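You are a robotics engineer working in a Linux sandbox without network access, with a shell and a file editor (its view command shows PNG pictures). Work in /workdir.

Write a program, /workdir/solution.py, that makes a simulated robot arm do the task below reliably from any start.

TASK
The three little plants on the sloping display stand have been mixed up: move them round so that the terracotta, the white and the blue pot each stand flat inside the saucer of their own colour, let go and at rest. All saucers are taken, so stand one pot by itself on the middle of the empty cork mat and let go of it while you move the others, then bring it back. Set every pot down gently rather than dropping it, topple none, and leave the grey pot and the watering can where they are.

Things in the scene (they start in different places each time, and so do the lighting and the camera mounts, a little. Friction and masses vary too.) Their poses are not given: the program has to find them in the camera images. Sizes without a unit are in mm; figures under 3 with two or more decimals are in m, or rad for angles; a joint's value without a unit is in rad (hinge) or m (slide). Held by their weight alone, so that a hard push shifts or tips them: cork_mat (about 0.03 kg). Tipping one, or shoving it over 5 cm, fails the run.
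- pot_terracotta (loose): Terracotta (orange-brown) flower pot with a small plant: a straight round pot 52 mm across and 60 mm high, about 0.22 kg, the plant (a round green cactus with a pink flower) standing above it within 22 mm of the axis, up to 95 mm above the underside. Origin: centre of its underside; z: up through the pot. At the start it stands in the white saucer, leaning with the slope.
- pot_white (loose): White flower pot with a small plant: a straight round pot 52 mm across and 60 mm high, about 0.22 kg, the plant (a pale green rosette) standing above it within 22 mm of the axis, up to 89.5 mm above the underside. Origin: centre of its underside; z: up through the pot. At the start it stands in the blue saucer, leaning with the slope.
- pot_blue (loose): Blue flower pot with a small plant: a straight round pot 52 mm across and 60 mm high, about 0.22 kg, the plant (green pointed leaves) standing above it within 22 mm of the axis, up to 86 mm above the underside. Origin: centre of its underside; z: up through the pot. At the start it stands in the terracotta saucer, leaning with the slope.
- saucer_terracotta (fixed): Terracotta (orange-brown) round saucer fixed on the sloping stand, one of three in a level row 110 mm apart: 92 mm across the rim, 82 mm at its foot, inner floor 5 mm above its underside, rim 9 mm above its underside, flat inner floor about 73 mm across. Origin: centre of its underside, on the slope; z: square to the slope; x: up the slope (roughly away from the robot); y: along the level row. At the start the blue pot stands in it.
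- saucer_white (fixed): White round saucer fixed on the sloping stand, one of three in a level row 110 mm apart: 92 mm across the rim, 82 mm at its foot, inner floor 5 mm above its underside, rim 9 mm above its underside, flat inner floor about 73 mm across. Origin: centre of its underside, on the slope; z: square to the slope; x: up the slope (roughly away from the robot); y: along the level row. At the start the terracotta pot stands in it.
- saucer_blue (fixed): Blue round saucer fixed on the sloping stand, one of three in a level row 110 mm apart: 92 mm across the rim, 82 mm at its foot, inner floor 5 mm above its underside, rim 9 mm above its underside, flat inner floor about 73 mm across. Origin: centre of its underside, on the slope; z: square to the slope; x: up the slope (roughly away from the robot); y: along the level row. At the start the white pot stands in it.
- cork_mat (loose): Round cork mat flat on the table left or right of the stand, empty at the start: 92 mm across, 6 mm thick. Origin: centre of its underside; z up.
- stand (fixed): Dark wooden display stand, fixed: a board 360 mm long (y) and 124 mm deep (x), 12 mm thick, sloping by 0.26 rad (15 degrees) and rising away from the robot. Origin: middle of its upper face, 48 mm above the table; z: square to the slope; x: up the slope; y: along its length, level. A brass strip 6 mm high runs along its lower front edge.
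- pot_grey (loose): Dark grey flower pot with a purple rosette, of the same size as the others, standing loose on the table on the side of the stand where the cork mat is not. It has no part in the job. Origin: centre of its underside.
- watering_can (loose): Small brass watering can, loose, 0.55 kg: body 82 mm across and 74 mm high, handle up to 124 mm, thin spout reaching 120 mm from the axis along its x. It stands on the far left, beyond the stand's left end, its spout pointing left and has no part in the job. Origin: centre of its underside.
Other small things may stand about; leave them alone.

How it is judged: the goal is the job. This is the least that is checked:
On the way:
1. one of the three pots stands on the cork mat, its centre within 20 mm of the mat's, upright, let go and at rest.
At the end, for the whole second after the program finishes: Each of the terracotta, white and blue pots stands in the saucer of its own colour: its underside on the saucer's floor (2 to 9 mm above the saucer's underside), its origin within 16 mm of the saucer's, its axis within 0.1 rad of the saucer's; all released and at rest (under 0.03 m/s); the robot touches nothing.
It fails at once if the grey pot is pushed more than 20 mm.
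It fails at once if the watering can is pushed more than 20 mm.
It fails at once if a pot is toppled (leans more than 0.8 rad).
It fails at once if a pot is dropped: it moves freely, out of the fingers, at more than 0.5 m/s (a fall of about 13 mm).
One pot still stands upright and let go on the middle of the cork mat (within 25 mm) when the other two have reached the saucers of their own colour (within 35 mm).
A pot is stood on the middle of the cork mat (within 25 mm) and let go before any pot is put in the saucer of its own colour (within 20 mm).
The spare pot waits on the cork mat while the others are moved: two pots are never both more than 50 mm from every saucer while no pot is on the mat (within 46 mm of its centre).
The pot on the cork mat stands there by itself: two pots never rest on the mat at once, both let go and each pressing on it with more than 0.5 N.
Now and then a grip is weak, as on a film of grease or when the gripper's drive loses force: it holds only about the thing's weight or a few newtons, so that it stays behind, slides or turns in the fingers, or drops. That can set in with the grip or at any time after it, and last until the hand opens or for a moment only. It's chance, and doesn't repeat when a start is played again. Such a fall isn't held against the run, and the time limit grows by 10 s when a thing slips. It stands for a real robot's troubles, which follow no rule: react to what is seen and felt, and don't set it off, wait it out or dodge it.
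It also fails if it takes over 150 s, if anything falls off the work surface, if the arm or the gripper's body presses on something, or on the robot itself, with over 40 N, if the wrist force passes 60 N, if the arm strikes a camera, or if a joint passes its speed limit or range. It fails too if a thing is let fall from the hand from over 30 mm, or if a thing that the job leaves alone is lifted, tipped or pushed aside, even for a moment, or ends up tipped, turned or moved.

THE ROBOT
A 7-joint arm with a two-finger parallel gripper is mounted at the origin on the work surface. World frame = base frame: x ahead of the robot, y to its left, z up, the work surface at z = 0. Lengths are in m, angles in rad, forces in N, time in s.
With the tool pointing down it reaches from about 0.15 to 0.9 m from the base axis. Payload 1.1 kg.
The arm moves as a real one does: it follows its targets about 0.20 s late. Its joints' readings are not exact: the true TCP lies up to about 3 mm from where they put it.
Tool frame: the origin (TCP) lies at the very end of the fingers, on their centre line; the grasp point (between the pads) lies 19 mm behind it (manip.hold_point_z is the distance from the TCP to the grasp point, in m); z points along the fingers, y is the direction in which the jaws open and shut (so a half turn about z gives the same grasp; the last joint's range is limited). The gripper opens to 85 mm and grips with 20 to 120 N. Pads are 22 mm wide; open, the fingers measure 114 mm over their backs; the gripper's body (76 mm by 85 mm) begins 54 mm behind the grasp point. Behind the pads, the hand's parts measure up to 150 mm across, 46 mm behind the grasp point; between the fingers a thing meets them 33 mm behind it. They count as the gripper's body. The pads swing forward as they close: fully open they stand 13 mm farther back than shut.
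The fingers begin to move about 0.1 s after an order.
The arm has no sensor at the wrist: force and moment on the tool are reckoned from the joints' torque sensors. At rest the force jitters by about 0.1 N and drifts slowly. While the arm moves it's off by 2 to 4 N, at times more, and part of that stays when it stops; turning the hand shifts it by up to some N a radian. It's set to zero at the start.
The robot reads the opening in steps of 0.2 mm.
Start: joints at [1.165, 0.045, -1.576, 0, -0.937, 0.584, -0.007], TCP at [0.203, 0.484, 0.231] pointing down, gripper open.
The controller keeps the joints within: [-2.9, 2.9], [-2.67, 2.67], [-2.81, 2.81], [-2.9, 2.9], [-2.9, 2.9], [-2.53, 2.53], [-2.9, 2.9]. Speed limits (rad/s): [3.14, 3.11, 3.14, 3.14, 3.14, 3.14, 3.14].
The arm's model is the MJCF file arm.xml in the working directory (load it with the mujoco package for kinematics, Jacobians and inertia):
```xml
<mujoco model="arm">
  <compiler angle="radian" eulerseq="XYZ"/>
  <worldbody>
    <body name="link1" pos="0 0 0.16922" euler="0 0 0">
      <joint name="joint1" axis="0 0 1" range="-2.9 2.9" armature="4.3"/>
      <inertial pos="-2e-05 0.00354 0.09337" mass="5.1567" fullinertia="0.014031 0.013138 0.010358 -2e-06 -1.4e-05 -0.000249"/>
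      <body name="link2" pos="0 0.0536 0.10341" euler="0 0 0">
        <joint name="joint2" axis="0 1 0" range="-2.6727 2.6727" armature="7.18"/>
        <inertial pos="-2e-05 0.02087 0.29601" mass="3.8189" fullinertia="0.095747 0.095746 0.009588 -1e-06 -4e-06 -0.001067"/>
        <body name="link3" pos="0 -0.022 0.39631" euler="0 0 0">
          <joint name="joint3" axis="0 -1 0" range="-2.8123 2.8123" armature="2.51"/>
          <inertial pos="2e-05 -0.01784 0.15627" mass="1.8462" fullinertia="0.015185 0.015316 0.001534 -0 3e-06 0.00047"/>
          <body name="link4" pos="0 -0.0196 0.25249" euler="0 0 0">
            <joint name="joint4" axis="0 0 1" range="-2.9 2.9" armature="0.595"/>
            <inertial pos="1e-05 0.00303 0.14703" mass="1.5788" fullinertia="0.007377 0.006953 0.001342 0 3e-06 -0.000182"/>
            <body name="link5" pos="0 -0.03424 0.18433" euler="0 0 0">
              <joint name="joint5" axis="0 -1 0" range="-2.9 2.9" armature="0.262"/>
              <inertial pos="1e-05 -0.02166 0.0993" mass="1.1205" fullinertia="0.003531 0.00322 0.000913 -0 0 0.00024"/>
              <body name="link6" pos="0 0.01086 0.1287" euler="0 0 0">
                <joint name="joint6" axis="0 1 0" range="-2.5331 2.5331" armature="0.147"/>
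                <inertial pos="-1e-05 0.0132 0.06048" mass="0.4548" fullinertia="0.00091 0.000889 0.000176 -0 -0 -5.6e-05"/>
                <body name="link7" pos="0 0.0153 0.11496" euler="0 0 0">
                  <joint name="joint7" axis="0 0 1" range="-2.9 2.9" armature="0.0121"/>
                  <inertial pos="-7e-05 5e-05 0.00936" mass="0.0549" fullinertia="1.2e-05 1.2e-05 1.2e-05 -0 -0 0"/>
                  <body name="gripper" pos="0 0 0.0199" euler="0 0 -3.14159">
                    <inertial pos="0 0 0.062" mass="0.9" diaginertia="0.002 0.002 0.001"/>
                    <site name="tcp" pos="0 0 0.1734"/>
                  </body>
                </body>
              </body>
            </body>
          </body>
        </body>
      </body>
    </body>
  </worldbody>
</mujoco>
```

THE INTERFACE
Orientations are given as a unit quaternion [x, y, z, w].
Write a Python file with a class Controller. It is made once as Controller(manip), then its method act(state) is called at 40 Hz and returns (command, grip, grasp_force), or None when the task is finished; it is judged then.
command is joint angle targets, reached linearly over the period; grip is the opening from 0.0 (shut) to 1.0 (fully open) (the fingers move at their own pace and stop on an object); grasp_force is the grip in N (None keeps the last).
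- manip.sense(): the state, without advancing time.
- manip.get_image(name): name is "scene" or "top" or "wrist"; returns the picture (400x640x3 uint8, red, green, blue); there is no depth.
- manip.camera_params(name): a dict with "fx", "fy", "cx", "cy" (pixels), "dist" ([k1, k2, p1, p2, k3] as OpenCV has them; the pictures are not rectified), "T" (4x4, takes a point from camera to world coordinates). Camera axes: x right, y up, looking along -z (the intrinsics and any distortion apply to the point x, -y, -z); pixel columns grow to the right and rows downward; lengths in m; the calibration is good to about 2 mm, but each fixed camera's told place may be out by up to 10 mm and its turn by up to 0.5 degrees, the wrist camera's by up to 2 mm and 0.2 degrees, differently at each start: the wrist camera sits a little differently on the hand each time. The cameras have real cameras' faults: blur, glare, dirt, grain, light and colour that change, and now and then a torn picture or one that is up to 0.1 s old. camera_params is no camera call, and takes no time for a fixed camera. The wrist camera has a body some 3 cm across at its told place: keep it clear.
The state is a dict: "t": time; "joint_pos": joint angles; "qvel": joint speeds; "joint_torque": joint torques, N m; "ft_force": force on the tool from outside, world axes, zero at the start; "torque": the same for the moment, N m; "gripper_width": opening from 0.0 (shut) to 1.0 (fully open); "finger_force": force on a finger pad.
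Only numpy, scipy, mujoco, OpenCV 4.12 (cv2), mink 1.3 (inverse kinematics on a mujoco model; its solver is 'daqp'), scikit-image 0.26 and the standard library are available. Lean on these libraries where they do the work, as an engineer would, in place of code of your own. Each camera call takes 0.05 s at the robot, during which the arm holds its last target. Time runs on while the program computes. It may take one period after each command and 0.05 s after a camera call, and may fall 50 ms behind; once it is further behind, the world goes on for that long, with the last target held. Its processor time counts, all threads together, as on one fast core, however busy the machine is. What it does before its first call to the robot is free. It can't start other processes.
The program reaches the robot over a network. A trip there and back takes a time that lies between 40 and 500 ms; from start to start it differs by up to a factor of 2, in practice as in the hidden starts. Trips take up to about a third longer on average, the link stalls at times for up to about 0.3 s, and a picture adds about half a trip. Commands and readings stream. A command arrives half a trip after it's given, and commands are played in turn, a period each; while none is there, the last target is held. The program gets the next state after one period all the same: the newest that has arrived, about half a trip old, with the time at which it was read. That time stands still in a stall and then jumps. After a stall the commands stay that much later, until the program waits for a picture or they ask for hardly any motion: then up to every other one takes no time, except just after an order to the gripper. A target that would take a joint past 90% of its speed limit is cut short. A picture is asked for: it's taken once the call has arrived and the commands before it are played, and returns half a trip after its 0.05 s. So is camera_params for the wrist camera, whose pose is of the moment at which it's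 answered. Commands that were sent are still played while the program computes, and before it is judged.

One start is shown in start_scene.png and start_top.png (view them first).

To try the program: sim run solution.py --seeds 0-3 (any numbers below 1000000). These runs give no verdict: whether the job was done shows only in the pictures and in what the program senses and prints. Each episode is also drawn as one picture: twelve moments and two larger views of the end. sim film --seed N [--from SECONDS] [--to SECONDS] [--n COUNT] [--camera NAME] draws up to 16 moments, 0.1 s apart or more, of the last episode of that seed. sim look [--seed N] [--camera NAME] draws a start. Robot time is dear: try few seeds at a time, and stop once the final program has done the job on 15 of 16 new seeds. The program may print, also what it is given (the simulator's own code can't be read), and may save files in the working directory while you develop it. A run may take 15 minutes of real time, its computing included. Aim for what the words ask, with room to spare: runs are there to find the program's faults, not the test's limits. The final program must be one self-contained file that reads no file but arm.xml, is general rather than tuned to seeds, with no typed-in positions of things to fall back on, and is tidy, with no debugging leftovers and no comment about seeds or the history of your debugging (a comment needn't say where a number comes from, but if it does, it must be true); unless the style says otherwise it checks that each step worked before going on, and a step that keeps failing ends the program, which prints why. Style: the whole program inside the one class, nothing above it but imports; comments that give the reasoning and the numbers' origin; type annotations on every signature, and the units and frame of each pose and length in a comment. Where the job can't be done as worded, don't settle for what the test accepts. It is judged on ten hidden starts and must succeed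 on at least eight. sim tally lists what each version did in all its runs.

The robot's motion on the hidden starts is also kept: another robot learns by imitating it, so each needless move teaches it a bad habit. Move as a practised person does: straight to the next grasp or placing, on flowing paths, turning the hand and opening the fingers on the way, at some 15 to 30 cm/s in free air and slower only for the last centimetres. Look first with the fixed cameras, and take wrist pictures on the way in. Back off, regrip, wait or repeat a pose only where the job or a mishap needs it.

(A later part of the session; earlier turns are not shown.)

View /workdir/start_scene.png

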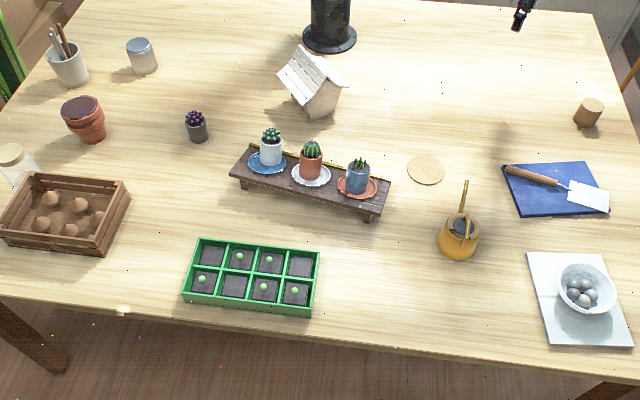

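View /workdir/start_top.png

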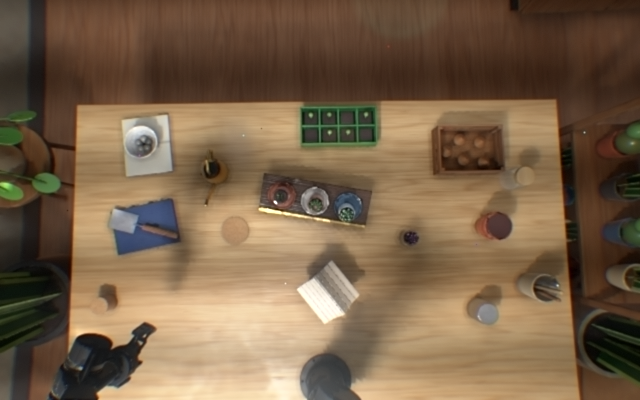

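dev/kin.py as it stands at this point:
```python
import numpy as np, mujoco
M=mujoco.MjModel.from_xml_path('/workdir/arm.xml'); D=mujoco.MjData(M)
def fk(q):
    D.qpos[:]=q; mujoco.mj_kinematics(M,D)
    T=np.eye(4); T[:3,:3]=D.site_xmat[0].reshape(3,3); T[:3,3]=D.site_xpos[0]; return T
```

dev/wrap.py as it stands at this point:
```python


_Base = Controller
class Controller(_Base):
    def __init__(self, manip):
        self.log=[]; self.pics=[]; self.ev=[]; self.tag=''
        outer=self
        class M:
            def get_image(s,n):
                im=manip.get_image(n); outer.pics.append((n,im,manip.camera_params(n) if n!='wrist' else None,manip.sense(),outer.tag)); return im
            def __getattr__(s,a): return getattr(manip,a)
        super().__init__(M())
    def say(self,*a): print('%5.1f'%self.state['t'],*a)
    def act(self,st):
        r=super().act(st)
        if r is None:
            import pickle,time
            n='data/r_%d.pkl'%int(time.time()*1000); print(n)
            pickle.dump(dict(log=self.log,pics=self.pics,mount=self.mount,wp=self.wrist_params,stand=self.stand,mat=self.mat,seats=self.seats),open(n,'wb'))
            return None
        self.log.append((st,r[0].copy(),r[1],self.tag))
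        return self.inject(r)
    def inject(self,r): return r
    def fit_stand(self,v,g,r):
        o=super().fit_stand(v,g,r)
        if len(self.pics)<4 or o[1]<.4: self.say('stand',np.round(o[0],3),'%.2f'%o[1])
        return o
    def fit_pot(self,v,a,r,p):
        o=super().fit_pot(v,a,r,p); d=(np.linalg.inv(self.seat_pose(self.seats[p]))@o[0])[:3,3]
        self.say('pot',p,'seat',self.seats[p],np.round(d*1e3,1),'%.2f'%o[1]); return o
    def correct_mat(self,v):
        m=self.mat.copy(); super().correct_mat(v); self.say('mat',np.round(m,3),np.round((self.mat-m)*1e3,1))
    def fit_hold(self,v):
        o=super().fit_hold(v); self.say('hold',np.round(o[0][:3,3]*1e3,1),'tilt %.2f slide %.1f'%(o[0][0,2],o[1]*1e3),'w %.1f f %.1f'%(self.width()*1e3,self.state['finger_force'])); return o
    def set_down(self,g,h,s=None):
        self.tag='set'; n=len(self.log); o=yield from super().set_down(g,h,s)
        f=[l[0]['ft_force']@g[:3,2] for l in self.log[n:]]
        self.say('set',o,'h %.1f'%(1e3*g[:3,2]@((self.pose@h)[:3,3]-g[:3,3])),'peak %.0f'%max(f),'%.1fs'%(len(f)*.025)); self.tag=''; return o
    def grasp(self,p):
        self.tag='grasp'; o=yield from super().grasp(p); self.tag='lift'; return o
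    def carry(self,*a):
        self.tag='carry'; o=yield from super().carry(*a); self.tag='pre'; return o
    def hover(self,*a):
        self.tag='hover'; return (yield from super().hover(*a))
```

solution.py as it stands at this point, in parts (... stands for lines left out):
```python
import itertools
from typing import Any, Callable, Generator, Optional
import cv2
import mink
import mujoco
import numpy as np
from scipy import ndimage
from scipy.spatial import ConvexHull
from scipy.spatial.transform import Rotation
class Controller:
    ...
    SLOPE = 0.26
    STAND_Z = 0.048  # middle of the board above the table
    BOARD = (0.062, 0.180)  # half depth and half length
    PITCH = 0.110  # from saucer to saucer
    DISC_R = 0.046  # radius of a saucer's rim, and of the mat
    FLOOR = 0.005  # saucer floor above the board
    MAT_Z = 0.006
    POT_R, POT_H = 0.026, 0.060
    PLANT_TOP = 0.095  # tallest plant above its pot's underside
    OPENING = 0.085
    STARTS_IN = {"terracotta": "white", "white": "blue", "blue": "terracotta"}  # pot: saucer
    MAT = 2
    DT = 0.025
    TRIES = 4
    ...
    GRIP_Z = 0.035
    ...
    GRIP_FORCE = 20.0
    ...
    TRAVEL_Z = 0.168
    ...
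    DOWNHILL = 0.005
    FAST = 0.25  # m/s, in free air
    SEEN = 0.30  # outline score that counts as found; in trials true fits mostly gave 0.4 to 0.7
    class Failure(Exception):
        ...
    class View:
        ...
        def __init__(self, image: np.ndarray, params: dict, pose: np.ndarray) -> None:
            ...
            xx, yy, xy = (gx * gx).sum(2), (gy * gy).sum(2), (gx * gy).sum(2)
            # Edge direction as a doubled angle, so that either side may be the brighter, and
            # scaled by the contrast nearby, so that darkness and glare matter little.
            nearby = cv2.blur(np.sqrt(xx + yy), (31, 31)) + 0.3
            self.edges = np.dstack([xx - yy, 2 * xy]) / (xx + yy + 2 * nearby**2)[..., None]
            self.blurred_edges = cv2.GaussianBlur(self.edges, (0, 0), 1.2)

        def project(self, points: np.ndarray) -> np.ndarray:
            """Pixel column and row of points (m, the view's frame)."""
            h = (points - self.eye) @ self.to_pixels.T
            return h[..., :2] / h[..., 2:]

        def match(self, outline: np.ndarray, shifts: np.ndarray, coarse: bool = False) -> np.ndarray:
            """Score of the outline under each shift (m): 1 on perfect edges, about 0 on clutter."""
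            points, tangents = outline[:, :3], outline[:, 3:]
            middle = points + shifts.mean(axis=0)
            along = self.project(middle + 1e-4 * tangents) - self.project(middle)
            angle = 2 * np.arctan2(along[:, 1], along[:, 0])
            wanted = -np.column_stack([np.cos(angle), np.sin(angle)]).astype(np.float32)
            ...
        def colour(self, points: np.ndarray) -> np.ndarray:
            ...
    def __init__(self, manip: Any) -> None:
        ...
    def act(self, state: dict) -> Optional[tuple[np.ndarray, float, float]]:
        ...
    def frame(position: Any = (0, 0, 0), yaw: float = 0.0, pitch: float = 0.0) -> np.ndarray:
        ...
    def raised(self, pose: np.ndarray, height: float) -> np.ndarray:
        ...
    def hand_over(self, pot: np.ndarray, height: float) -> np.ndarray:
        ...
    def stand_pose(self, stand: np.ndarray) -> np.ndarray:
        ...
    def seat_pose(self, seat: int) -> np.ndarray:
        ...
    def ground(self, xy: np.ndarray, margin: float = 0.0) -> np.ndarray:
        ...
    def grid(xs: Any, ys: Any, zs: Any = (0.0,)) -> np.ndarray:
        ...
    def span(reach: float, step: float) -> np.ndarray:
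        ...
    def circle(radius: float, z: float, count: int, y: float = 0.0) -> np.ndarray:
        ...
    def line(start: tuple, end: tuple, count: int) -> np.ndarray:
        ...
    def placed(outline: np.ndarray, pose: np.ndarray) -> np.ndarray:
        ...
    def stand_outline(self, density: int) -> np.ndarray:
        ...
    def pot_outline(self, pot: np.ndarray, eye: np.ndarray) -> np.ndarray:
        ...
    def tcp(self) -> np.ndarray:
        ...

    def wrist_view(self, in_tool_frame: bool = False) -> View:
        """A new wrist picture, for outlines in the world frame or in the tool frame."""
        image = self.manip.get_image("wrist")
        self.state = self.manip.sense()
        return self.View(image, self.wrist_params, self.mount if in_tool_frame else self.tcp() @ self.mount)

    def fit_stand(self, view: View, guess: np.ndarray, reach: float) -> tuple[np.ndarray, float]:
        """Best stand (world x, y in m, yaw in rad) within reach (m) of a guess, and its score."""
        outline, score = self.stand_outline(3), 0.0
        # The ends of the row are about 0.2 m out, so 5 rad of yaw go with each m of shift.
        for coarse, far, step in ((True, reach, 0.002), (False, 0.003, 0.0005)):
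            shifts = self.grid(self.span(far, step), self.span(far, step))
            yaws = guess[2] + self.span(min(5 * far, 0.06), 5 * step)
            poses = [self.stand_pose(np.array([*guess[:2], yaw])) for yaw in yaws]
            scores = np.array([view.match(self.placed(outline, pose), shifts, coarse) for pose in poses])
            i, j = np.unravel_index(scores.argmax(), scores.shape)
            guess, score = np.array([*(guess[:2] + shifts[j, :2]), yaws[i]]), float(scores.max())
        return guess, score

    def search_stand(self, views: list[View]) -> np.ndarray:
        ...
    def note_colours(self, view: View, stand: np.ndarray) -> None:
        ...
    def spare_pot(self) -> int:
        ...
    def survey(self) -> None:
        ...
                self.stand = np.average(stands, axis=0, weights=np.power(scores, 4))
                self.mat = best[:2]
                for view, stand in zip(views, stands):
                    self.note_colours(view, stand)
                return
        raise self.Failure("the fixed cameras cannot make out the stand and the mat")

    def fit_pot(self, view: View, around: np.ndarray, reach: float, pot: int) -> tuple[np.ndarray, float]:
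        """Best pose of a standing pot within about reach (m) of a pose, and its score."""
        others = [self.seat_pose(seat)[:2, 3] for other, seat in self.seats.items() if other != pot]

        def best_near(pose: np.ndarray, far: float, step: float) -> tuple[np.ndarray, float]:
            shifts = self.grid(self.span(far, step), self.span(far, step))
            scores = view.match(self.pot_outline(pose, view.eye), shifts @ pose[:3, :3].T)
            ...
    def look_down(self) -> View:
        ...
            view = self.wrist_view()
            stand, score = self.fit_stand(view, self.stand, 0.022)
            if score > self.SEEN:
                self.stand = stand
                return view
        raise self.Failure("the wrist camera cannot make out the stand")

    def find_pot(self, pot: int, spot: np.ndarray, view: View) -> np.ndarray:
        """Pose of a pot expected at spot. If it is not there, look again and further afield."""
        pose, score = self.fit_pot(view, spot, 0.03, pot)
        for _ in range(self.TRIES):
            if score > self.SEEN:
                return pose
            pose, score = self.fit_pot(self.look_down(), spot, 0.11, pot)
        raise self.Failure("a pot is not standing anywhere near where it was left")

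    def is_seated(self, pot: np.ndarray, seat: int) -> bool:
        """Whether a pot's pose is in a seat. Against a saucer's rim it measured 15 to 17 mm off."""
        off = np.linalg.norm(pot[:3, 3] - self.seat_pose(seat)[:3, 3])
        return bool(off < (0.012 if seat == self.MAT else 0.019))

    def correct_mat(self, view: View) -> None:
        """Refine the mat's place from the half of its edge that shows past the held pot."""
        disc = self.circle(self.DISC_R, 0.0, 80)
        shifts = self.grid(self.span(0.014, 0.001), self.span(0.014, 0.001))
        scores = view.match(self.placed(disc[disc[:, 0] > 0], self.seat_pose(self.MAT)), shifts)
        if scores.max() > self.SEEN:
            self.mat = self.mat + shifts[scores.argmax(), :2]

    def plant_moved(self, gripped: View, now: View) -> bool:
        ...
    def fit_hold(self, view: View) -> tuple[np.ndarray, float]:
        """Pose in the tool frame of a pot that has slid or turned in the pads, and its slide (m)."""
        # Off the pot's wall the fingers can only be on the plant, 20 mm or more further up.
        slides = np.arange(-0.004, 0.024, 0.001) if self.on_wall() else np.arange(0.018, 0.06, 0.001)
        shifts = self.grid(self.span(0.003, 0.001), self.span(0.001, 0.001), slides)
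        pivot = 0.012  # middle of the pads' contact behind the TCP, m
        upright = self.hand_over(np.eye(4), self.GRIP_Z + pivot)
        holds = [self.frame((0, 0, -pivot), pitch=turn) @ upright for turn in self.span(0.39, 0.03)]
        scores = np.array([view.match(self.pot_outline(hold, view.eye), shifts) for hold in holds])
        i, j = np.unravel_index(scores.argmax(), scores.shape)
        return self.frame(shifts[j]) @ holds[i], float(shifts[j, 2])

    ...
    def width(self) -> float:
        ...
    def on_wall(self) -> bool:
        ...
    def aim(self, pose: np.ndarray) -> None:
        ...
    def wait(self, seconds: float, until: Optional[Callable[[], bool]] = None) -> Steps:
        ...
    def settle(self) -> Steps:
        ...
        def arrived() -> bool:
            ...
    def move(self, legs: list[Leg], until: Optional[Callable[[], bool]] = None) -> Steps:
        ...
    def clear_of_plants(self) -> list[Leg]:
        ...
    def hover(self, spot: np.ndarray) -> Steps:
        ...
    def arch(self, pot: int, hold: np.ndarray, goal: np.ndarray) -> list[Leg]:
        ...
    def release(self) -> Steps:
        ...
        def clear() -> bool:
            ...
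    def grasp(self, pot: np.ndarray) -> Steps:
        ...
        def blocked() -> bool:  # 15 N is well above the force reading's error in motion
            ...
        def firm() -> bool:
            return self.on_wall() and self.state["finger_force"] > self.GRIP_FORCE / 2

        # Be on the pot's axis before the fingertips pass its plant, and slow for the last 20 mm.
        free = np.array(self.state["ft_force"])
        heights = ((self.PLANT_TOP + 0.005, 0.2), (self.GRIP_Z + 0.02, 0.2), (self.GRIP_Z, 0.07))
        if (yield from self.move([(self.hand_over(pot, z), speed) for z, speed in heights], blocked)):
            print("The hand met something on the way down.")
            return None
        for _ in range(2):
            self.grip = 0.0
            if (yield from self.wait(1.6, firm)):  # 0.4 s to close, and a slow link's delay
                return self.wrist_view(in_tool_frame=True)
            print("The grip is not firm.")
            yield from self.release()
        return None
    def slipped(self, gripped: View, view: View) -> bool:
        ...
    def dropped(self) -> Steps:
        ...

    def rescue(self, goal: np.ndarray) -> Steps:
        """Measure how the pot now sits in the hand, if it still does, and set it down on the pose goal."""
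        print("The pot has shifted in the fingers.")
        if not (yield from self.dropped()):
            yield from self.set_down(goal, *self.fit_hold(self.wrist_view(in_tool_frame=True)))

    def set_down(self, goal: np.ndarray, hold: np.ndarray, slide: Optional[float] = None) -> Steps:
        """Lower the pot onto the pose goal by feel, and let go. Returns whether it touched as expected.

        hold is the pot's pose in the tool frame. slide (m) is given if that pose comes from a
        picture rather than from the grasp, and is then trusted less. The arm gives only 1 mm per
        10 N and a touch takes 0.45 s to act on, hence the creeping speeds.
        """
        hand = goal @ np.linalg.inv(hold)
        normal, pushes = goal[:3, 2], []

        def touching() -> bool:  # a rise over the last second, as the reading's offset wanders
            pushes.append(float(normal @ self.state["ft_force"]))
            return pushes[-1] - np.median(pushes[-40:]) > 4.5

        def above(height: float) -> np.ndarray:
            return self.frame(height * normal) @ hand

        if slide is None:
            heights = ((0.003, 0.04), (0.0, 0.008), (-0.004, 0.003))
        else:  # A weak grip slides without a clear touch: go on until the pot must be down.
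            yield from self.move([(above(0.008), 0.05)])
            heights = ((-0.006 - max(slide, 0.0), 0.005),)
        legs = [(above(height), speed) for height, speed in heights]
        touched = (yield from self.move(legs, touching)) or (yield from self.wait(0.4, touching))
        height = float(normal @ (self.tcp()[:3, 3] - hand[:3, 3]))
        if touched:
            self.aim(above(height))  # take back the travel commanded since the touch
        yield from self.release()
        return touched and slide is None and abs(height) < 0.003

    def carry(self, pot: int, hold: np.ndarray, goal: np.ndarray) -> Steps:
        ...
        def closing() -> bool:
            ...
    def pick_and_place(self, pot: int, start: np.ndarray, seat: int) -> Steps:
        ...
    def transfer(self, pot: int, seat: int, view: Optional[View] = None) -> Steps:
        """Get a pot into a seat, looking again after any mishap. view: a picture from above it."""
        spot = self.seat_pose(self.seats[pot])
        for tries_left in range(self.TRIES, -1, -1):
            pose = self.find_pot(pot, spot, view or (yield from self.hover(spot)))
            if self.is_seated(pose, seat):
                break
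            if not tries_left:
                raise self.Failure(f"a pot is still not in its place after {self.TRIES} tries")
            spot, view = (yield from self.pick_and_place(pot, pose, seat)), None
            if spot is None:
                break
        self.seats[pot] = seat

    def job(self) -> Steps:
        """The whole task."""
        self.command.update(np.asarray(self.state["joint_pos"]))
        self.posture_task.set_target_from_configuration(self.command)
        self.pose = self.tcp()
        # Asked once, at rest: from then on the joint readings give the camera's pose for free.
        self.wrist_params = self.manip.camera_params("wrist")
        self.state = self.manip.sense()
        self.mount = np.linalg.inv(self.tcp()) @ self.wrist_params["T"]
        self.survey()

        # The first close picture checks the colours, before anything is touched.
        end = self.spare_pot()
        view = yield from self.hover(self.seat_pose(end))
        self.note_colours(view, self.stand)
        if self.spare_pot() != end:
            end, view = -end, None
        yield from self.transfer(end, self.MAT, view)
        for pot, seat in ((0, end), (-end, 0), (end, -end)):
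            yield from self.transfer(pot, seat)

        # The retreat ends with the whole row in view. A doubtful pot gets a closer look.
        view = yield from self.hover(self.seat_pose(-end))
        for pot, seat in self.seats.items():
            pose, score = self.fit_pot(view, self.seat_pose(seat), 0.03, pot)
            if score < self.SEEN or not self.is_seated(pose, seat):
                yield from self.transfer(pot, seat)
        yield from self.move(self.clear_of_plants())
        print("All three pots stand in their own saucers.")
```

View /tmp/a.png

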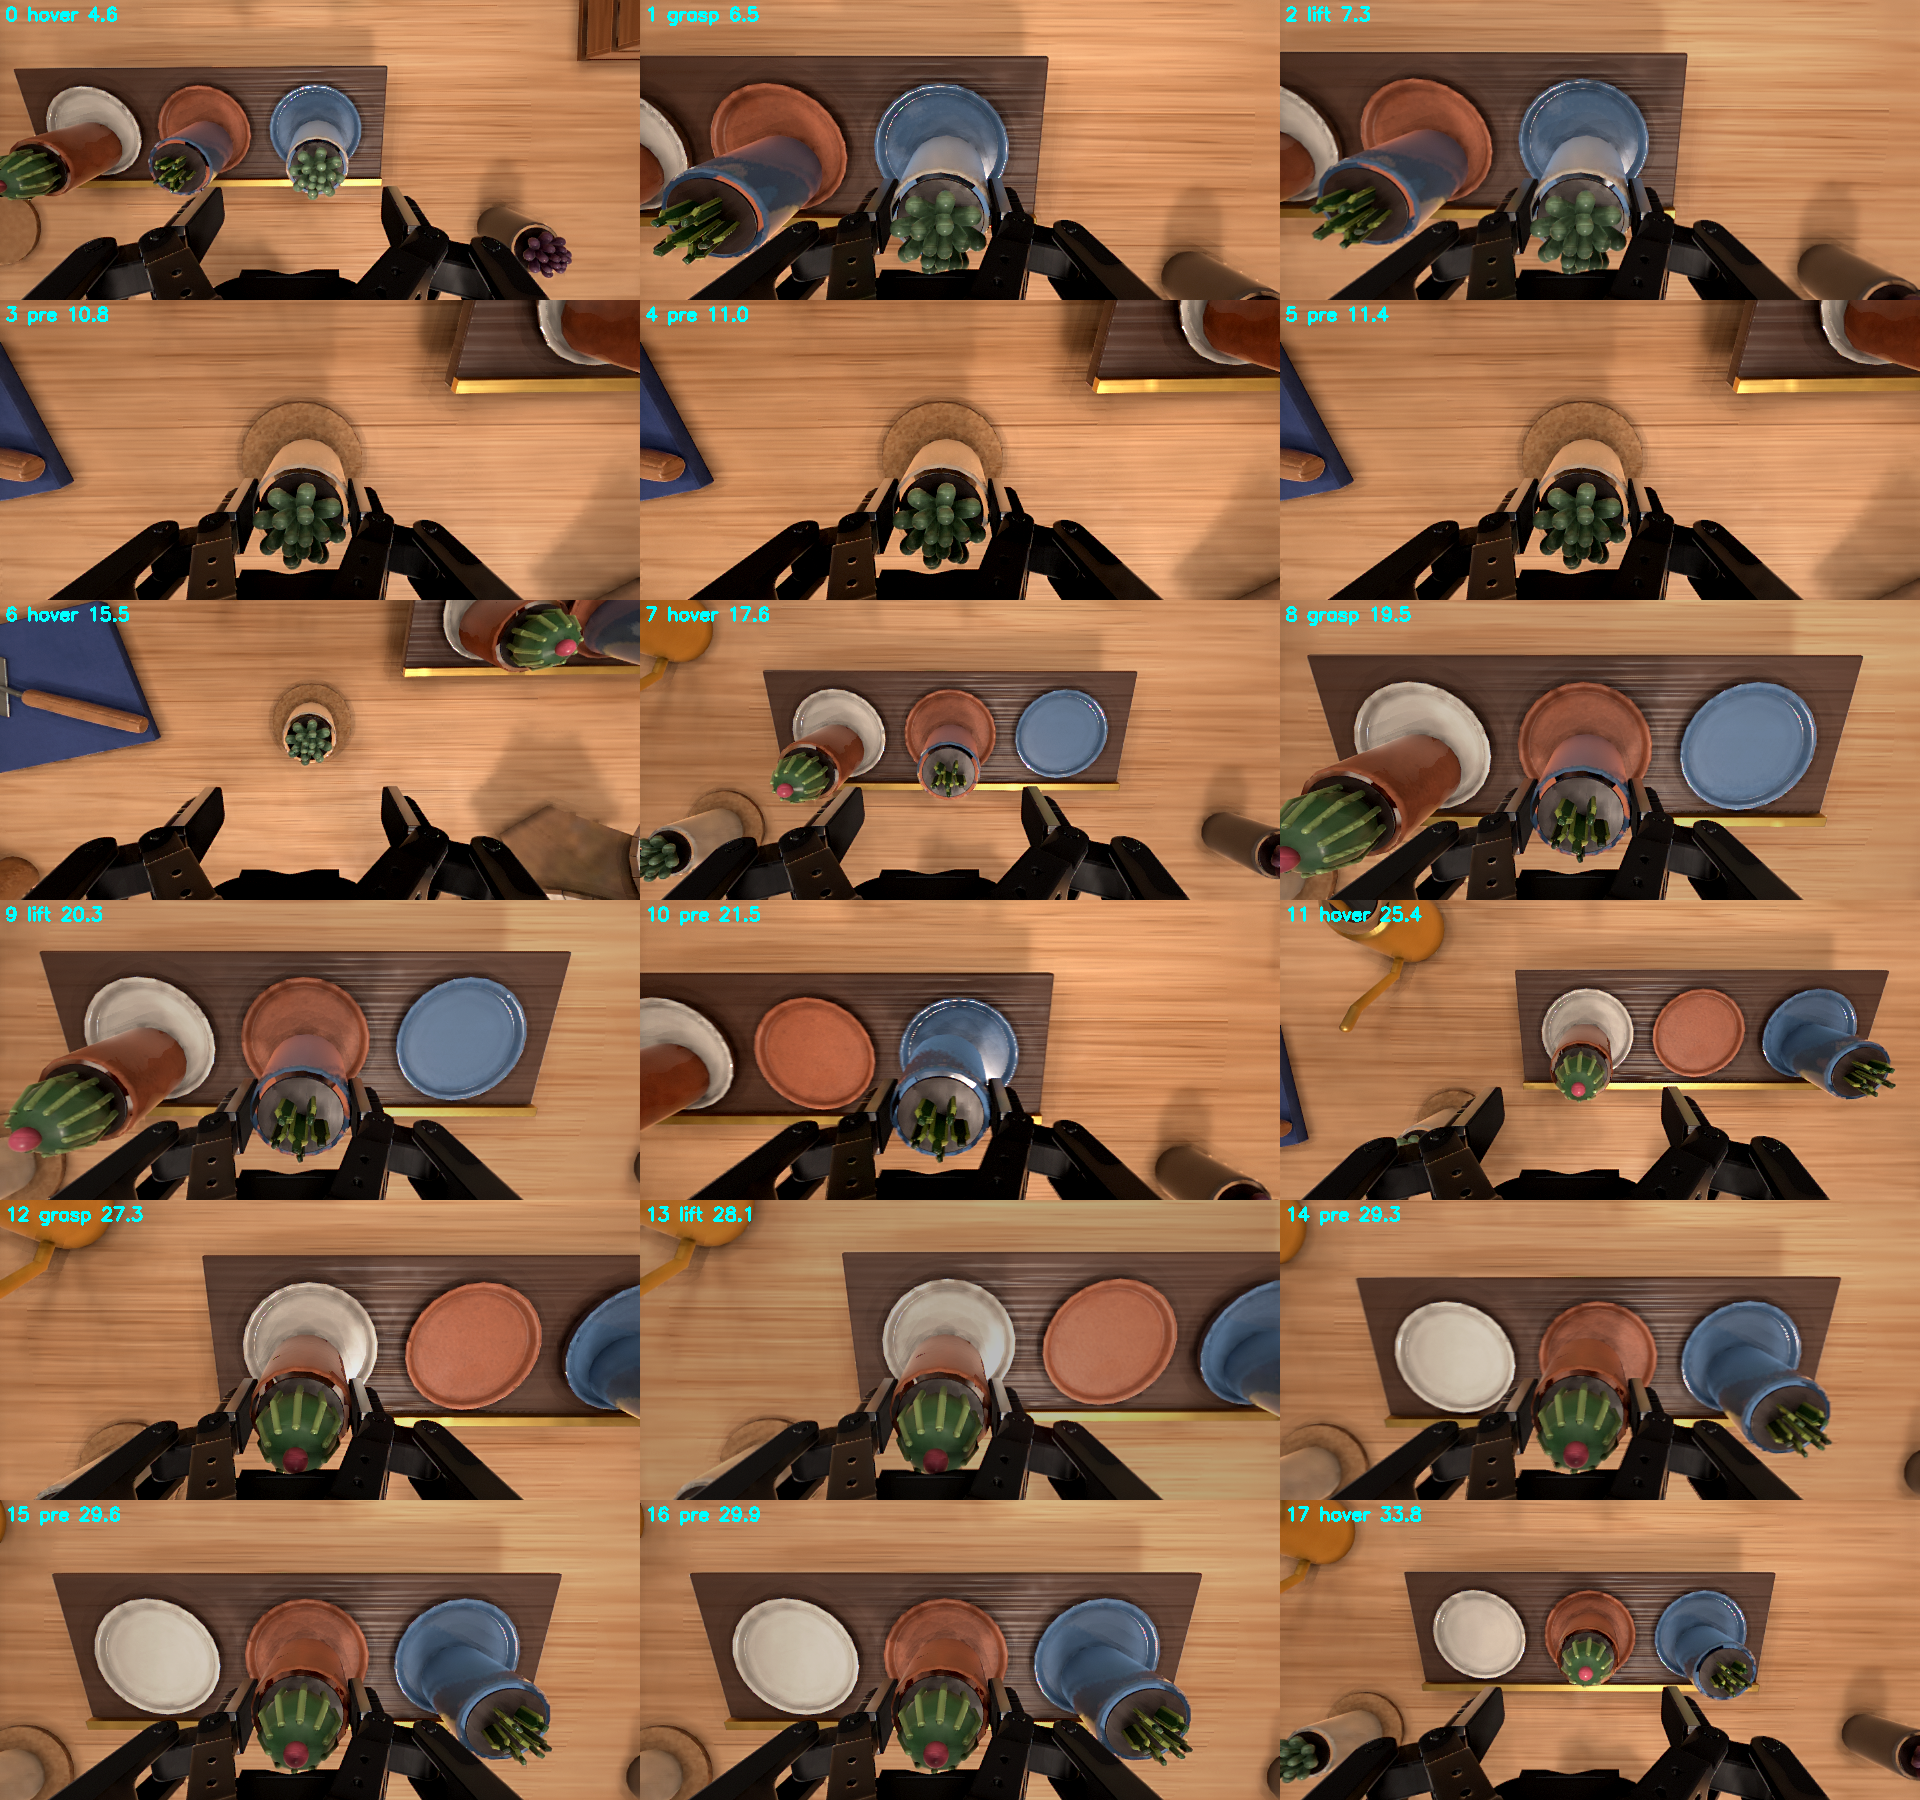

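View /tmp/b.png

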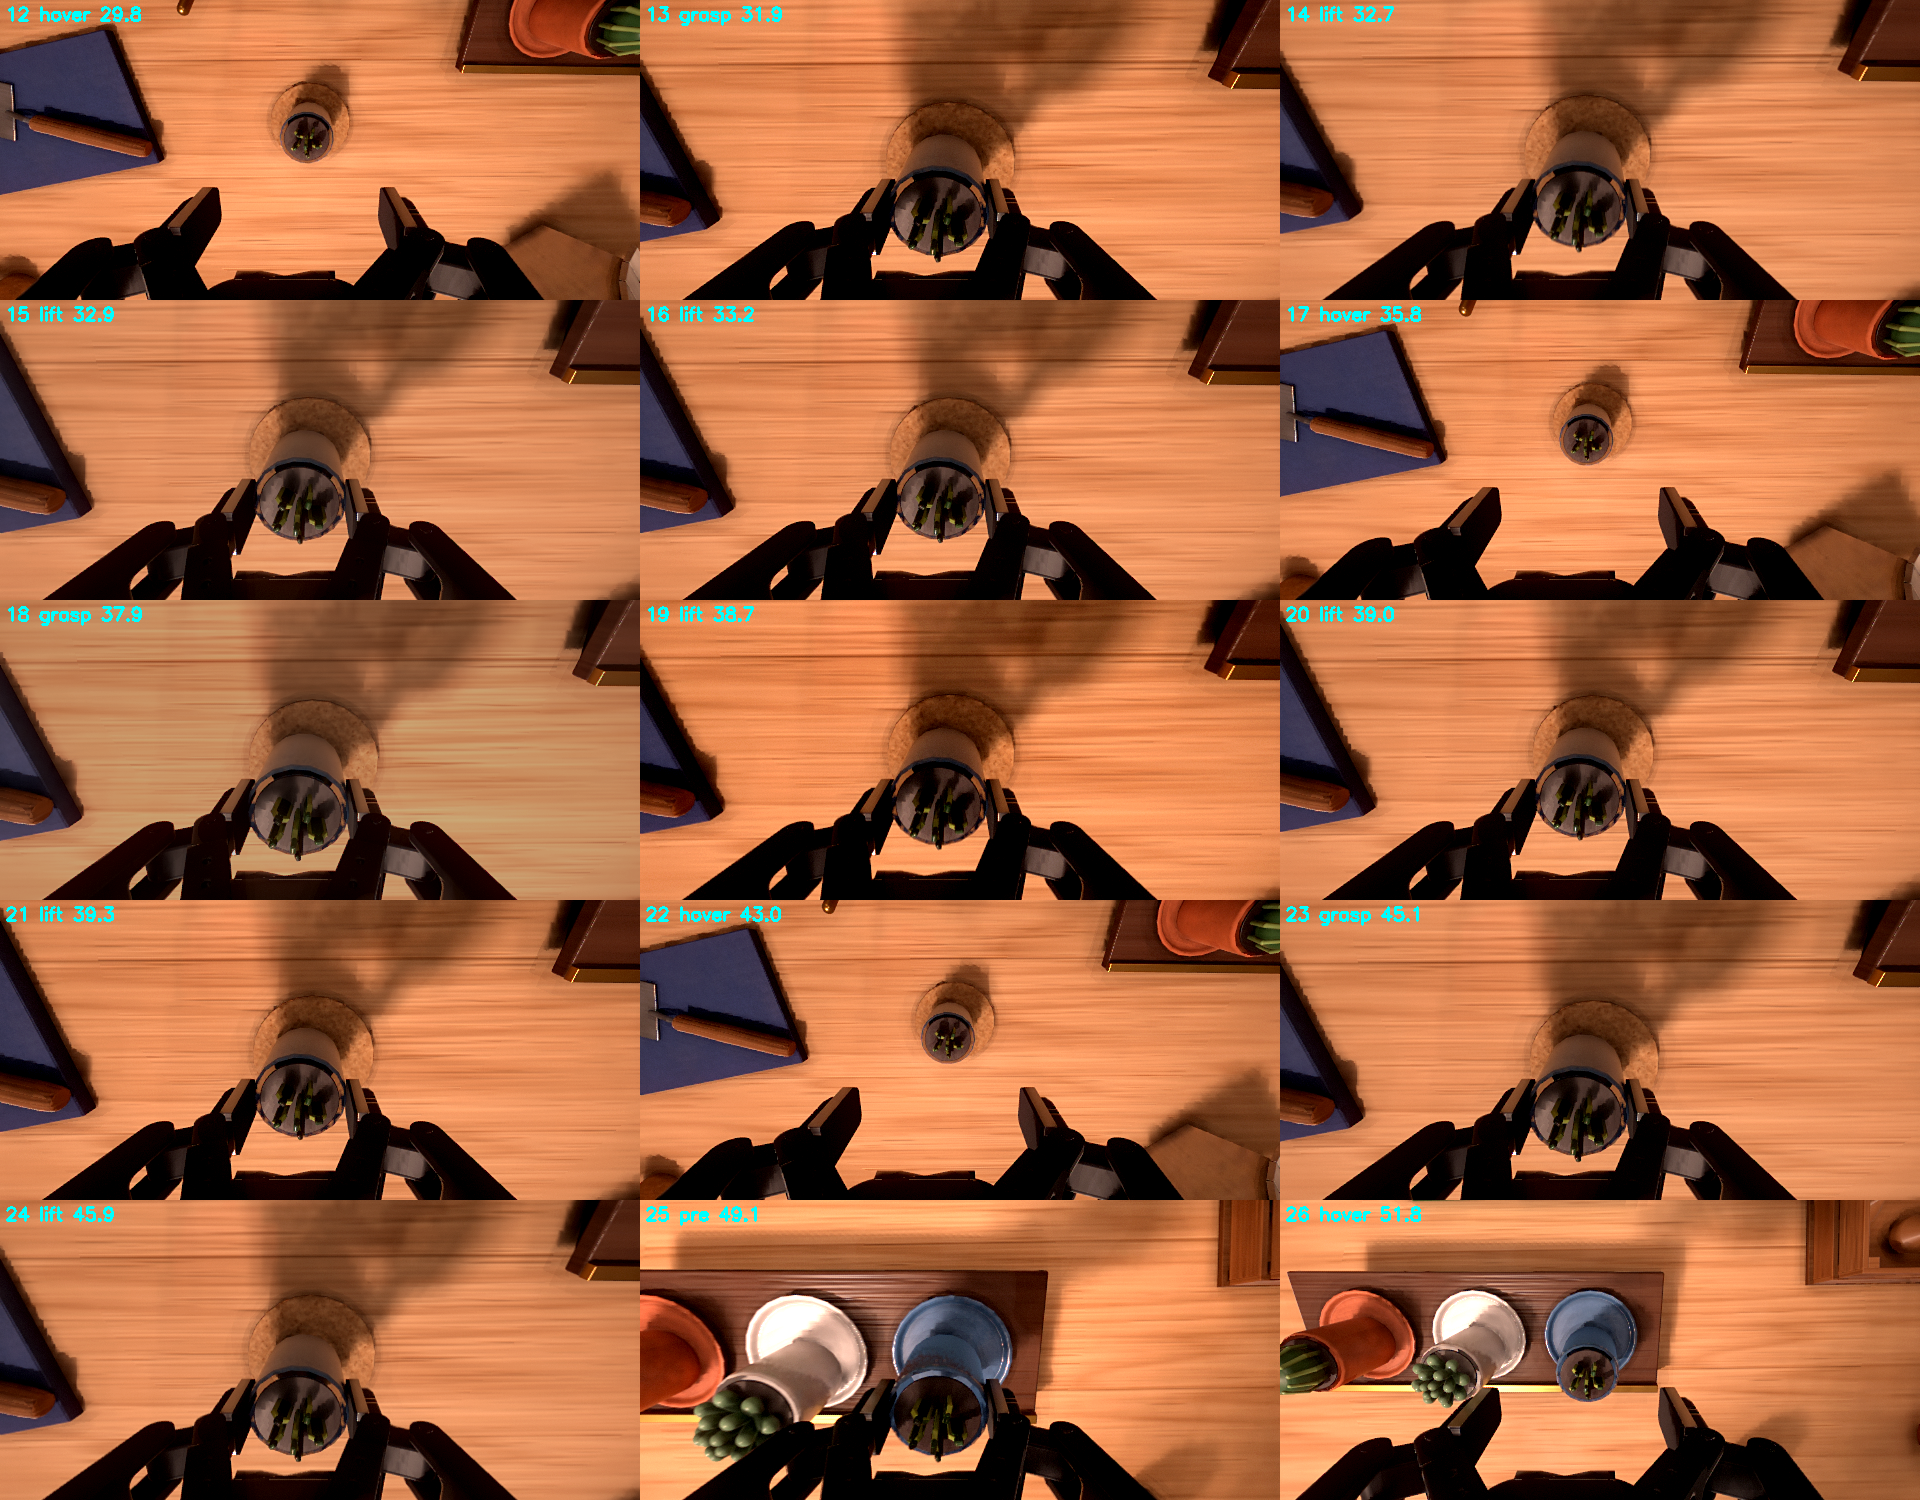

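```bash
cd /workdir; python - <<'E'
s=open('solution.py').read()
def rep(a,b):
    global s
    assert s.count(a)==1,a
    s=s.replace(a,b)
rep('''            if (yield from self.wait(1.6, firm)):  # 0.4 s to close, and a slow link's delay
                return self.wrist_view(in_tool_frame=True)
''','''            if (yield from self.wait(1.6, firm)):  # 0.4 s to close, and a slow link's delay
                view = self.wrist_view(in_tool_frame=True)
                if firm():  # still, and not only as the pads struck
                    return view
''')
rep('''-> tuple[np.ndarray, float]:
        """Pose in the tool frame of a pot that has slid or turned in the pads, and its slide (m)."""''','''-> np.ndarray:
        """Pose in the tool frame of a pot that has slid or turned in the pads, from a tool-frame picture."""''')
rep("return self.frame(shifts[j]) @ holds[i], float(shifts[j, 2])","return self.frame(shifts[j]) @ holds[i]")
rep("*self.fit_hold(self.wrist_view(in_tool_frame=True)))","self.fit_hold(self.wrist_view(in_tool_frame=True)), unsure=True)")
rep("hold: np.ndarray, slide: Optional[float] = None)","hold: np.ndarray, unsure: bool = False)")
rep('''        hold is the pot's pose in the tool frame. slide (m) is given if that pose comes from a
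        picture rather than from the grasp, and is then trusted less. The arm gives only 1 mm per
        10 N and a touch takes 0.45 s to act on, hence the creeping speeds.
''','''        hold is the pot's pose in the tool frame: good to 1 mm from the grasp, but unsure by some
        6 mm from a picture. In trials the arm gave only 1 mm per 10 N and a touch took about
        0.45 s to act on, hence the creeping speeds.
''')
a=s.index("        if slide is None:");b=s.index("        legs = [(above(height)")
s=s[:a]+'''        heights = ((0.003, 0.04), (0.0, 0.008), (-0.004, 0.003))  # m above the goal, and m/s
        if unsure:
            # Line the pot up without lifting, which could pull the pads off it. A weak grip then
            # slides without a clear touch, so the creep ends where the pot must be down.
            yield from self.move([(above(normal @ ((self.pose @ hold)[:3, 3] - goal[:3, 3])), 0.05)])
            heights = ((-0.008, 0.005),)
'''+s[b:]
rep("return touched and slide is None and abs(height) < 0.003","return touched and abs(height) < 0.004")
a=s.index("    def find_pot(");b=s.index("    def is_seated(")
s=s[:a]+'''    def find_pot(self, pot: int, spot: np.ndarray, view: View, mishap: bool) -> np.ndarray:
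        """Pose of a pot expected at the pose spot, from further pictures if the first is poor.

        After a mishap the search widens. Without one the pot must be there, so a faint match will do.
        """
        pose, score = self.fit_pot(view, spot, 0.03, pot)
        for _ in range(self.TRIES):
            if score > self.SEEN:
                break
            other, other_score = self.fit_pot(self.look_down(), spot, 0.11 if mishap else 0.03, pot)
            if other_score > score:
                pose, score = other, other_score
        if score < (self.SEEN if mishap else 0.7 * self.SEEN):
            raise self.Failure("no pot stands near where it was left: it has toppled or cannot be seen")
        return pose

'''+s[b:]
rep('''    def correct_mat(''','''    def seen_seated(self, view: View, pot: int) -> bool:
        """Whether the picture shows the pot in the seat it was last put in."""
        pose, score = self.fit_pot(view, self.seat_pose(self.seats[pot]), 0.03, pot)
        return score > self.SEEN and self.is_seated(pose, self.seats[pot])

    def correct_mat(''')
rep('''        for tries_left in range(self.TRIES, -1, -1):
            pose = self.find_pot(pot, spot, view or (yield from self.hover(spot)))
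''','''        for mishaps in itertools.count():
            view = view or (yield from self.hover(spot))
            pose = self.find_pot(pot, spot, view, mishaps > 0)
''')
rep("            if not tries_left:\n","            if mishaps > self.TRIES:\n")
rep("after {self.TRIES} tries","after {mishaps} tries")
rep('''            pose, score = self.fit_pot(view, self.seat_pose(seat), 0.03, pot)
            if score < self.SEEN or not self.is_seated(pose, seat):
''','''            if not (self.seen_seated(view, pot) or self.seen_seated(self.look_down(), pot)):
''')
open('solution.py','w').write(s)
w=open('dev/wrap.py').read()
w=w.replace("np.round(o[0][:3,3]*1e3,1),'tilt %.2f slide %.1f'%(o[0][0,2],o[1]*1e3)","np.round(o[:3,3]*1e3,1),'tilt %.2f'%o[0,2]").replace("s=None):\n        self.tag='set'","unsure=False):\n        s=unsure; self.tag='set'")
open('dev/wrap.py','w').write(w)
E
cat > dev/t9.py <<'E'
import os,sys; os.chdir('/workdir'); sys.path.insert(0,'.'); sys.path.insert(0,'dev')
from solution import *; import pickle,glob
from kin import fk
np.set_printoptions(precision=1,suppress=True,linewidth=220)
rng=np.random.default_rng(0)
for f in sorted(glob.glob('data/r_*'))[int(sys.argv[1]):]:
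    d=pickle.load(open(f,'rb')); log=d['log']; c=Controller(None); c.stand=d['stand']; c.mat=d['mat']; c.mount=d['mount']
    runs=[(t,list(g)) for t,g in itertools.groupby(log,key=lambda l:l[3])]
    noise=[];clear=[];gr=[]
    for t,g in runs:
        if t=='set':
            T=[fk(l[0]['joint_pos']) for l in g]; n=-T[-1][:3,2]; p=[l[0]['ft_force']@n for l in g]; h=np.array([x[:3,3]@n for x in T]); k=int(np.argmax(p)); 
            noise.append(max([p[i]-np.median(p[max(0,i-39):i+1]) for i in range(k) if h[i]>h[k]+.0015] or [0]))
        if t=='grasp': gr.append(max(np.linalg.norm(l[0]['ft_force']-g[0][0]['ft_force']) for l in g if l[0]['gripper_width']>.95))
    # clearance of the carried pot and hand from the other pots
    occ={-1,0,1}
    pts=np.vstack([c.circle(.026,z,16)[:,:3] for z in(.035,.02,0,-.025)]+[np.array([[x,s*y,z] for s in(-1,1) for x in(-w,w)]) for w,y,z in[(.011,.035,-.003),(.014,.045,-.04),(.02,.075,-.065),(.04,.075,-.08)]])
    near=lambda T:min((-1,0,1,2),key=lambda k:np.linalg.norm(c.seat_pose(k)[:2,3]-T[:2,3]))
    for i,(t,g) in enumerate(runs):
        if t!='carry' or i+1>=len(runs): continue
        a=near(fk(g[0][1]));b=near(fk(g[-1][1])); occ.discard(a); m=1;mb=1
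        for l in g+runs[i+1][1]:
            T=fk(l[0]['joint_pos']); P=pts@T[:3,:3].T+T[:3,3]
            for k in occ:
              for dx in(-.015,.005):
                S=c.seat_pose(k); q=(P-S[:3,3])@S[:3,:3]-[dx,0,0]; r=np.hypot(q[:,0],q[:,1])
                m=min(m,np.hypot(np.maximum(r-.026,0),np.maximum(q[:,2]-.06,0)).min(),np.hypot(np.maximum(r-.022,0),np.maximum(q[:,2]-.095,0)).min())
            S=c.stand_pose(c.stand); q=(P-S[:3,3])@S[:3,:3]; mb=min(mb,np.linalg.norm(np.maximum(np.c_[np.abs(q[:,0])-.066,np.abs(q[:,1])-.18,q[:,2]-.009],0),axis=1).min())
        occ.add(b); clear.append((round(m*1e3),round(mb*1e3)))
    # degraded hover picture
    p=[p for p in d['pics'] if p[4]=='hover'][0]; pose=fk(p[3]['joint_pos'])@c.mount; k=near(fk(p[3]['joint_pos'])); out=[]
    for gain,add,sd in[(1,0,0),(.15,0,2),(.3,150,4),(.6,0,16)]:
        im=np.clip(p[1]*gain+add+rng.normal(0,sd,p[1].shape),0,255).astype(np.uint8); v=c.View(im,d['wp'],pose); P,s=c.fit_pot(v,c.seat_pose(k),.03,k)
        if gain==1:P0=P
        out.append('%.2f/%.2f/%.0f'%(c.fit_stand(v,c.stand,.02)[1],s,np.linalg.norm(P-P0)*1e3))
    print(f[-10:],'noise',np.array(noise),'down',np.array(gr),clear,out)
E
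python dev/t9.py 0
```

```text
890450.pkl noise [0.8 2.7 1.3 2. ] down [3.5 3.6 3.6 3.1] [(9, 0), (17, 0), (16, 0), (16, 0)] ['0.52/0.44/0', '0.32/0.28/0', '0.34/0.30/0', '0.22/0.20/0']
890717.pkl noise [2.2 2.  1.7 1.1] down [4.8 3.8 4.1 2.8] [(17, 0), (16, 0), (16, 0), (16, 0)] ['0.59/0.63/0', '0.38/0.44/0', '0.39/0.45/0', '0.24/0.31/0']
890718.pkl noise [0.9 1.1 2.  1.5] down [4.8 3.  4.  3.5] [(10, 0), (16, 0), (16, 0), (17, 0)] ['0.52/0.58/0', '0.29/0.36/0', '0.29/0.36/1', '0.19/0.24/1']
895768.pkl noise [1.  2.3 1.6 1.8] down [5.2 3.6 3.4 2.9] [(20, 0), (13, 0), (16, 0), (20, 0)] ['0.56/0.44/0', '0.45/0.35/0', '0.47/0.36/0', '0.37/0.29/1']
101590.pkl noise [1.5 1.5 0. ] down [3.7 3.9 3.3] [(22, 0), (18, 0)] ['0.61/0.60/0', '0.54/0.51/0', '0.56/0.53/0', '0.47/0.44/0']
142721.pkl noise [] down [5.4] [(11, 0)] ['0.53/0.44/0', '0.33/0.30/1', '0.35/0.30/0', '0.22/0.20/1']
267301.pkl noise [2.3 1.  1.5 0.8] down [3.5 4.2 3.4 4.2] [(12, 0), (14, 0), (16, 0), (9, 0)] ['0.48/0.58/0', '0.30/0.42/0', '0.31/0.42/0', '0.20/0.31/0']
274165.pkl noise [0.9 1.1 1.1 1.6] down [3.9 4.2 2.5 3.8] [(12, 0), (10, 0), (16, 0), (16, 0)] ['0.55/0.64/0', '0.44/0.54/0', '0.45/0.56/0', '0.34/0.44/0']
283587.pkl noise [1.8 1.1 1.1 0.7] down [3.3 3.6 2.7 3.5] [(12, 0), (15, 0), (16, 0), (16, 0)] ['0.51/0.59/0', '0.36/0.44/0', '0.38/0.45/0', '0.27/0.31/0']
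290048.pkl noise [1.3 1.4 0.9 0.7] down [3.3 2.9 3.5 3.8] [(16, 0), (9, 0), (15, 0), (16, 0)] ['0.56/0.42/0', '0.23/0.12/0', '0.24/0.14/0', '0.12/0.09/0']
358654.pkl noise [2.  1.5 1.1 1.2] down [3.7 3.4 3.  3.4] [(14, 0), (17, 0), (15, 0), (16, 0)] ['0.59/0.41/0', '0.36/0.24/18', '0.38/0.25/0', '0.23/0.18/3']
383660.pkl noise [2.4 1.1 0.7 1.7] down [4.3 2.9 3.6 2.4] [(17, 0), (11, 0), (15, 0), (11, 0)] ['0.61/0.51/0', '0.41/0.34/0', '0.42/0.34/0', '0.30/0.24/0']
384354.pkl noise [1.  1.4 1.6 3.2] down [4.1 2.8 3.9 3.5] [(16, 0), (14, 0), (17, 0), (15, 0)] ['0.57/0.53/0', '0.47/0.42/0', '0.49/0.44/0', '0.39/0.37/0']
421550.pkl noise [1.1 1.1 1.1 0.  0.  1.7] down [3.6 4.7 4.6 5.6 3.2 5.4] [(8, 0), (14, 0), (16, 0), (16, 0)] ['0.54/0.47/0', '0.35/0.26/0', '0.36/0.27/3', '0.25/0.18/3']
```

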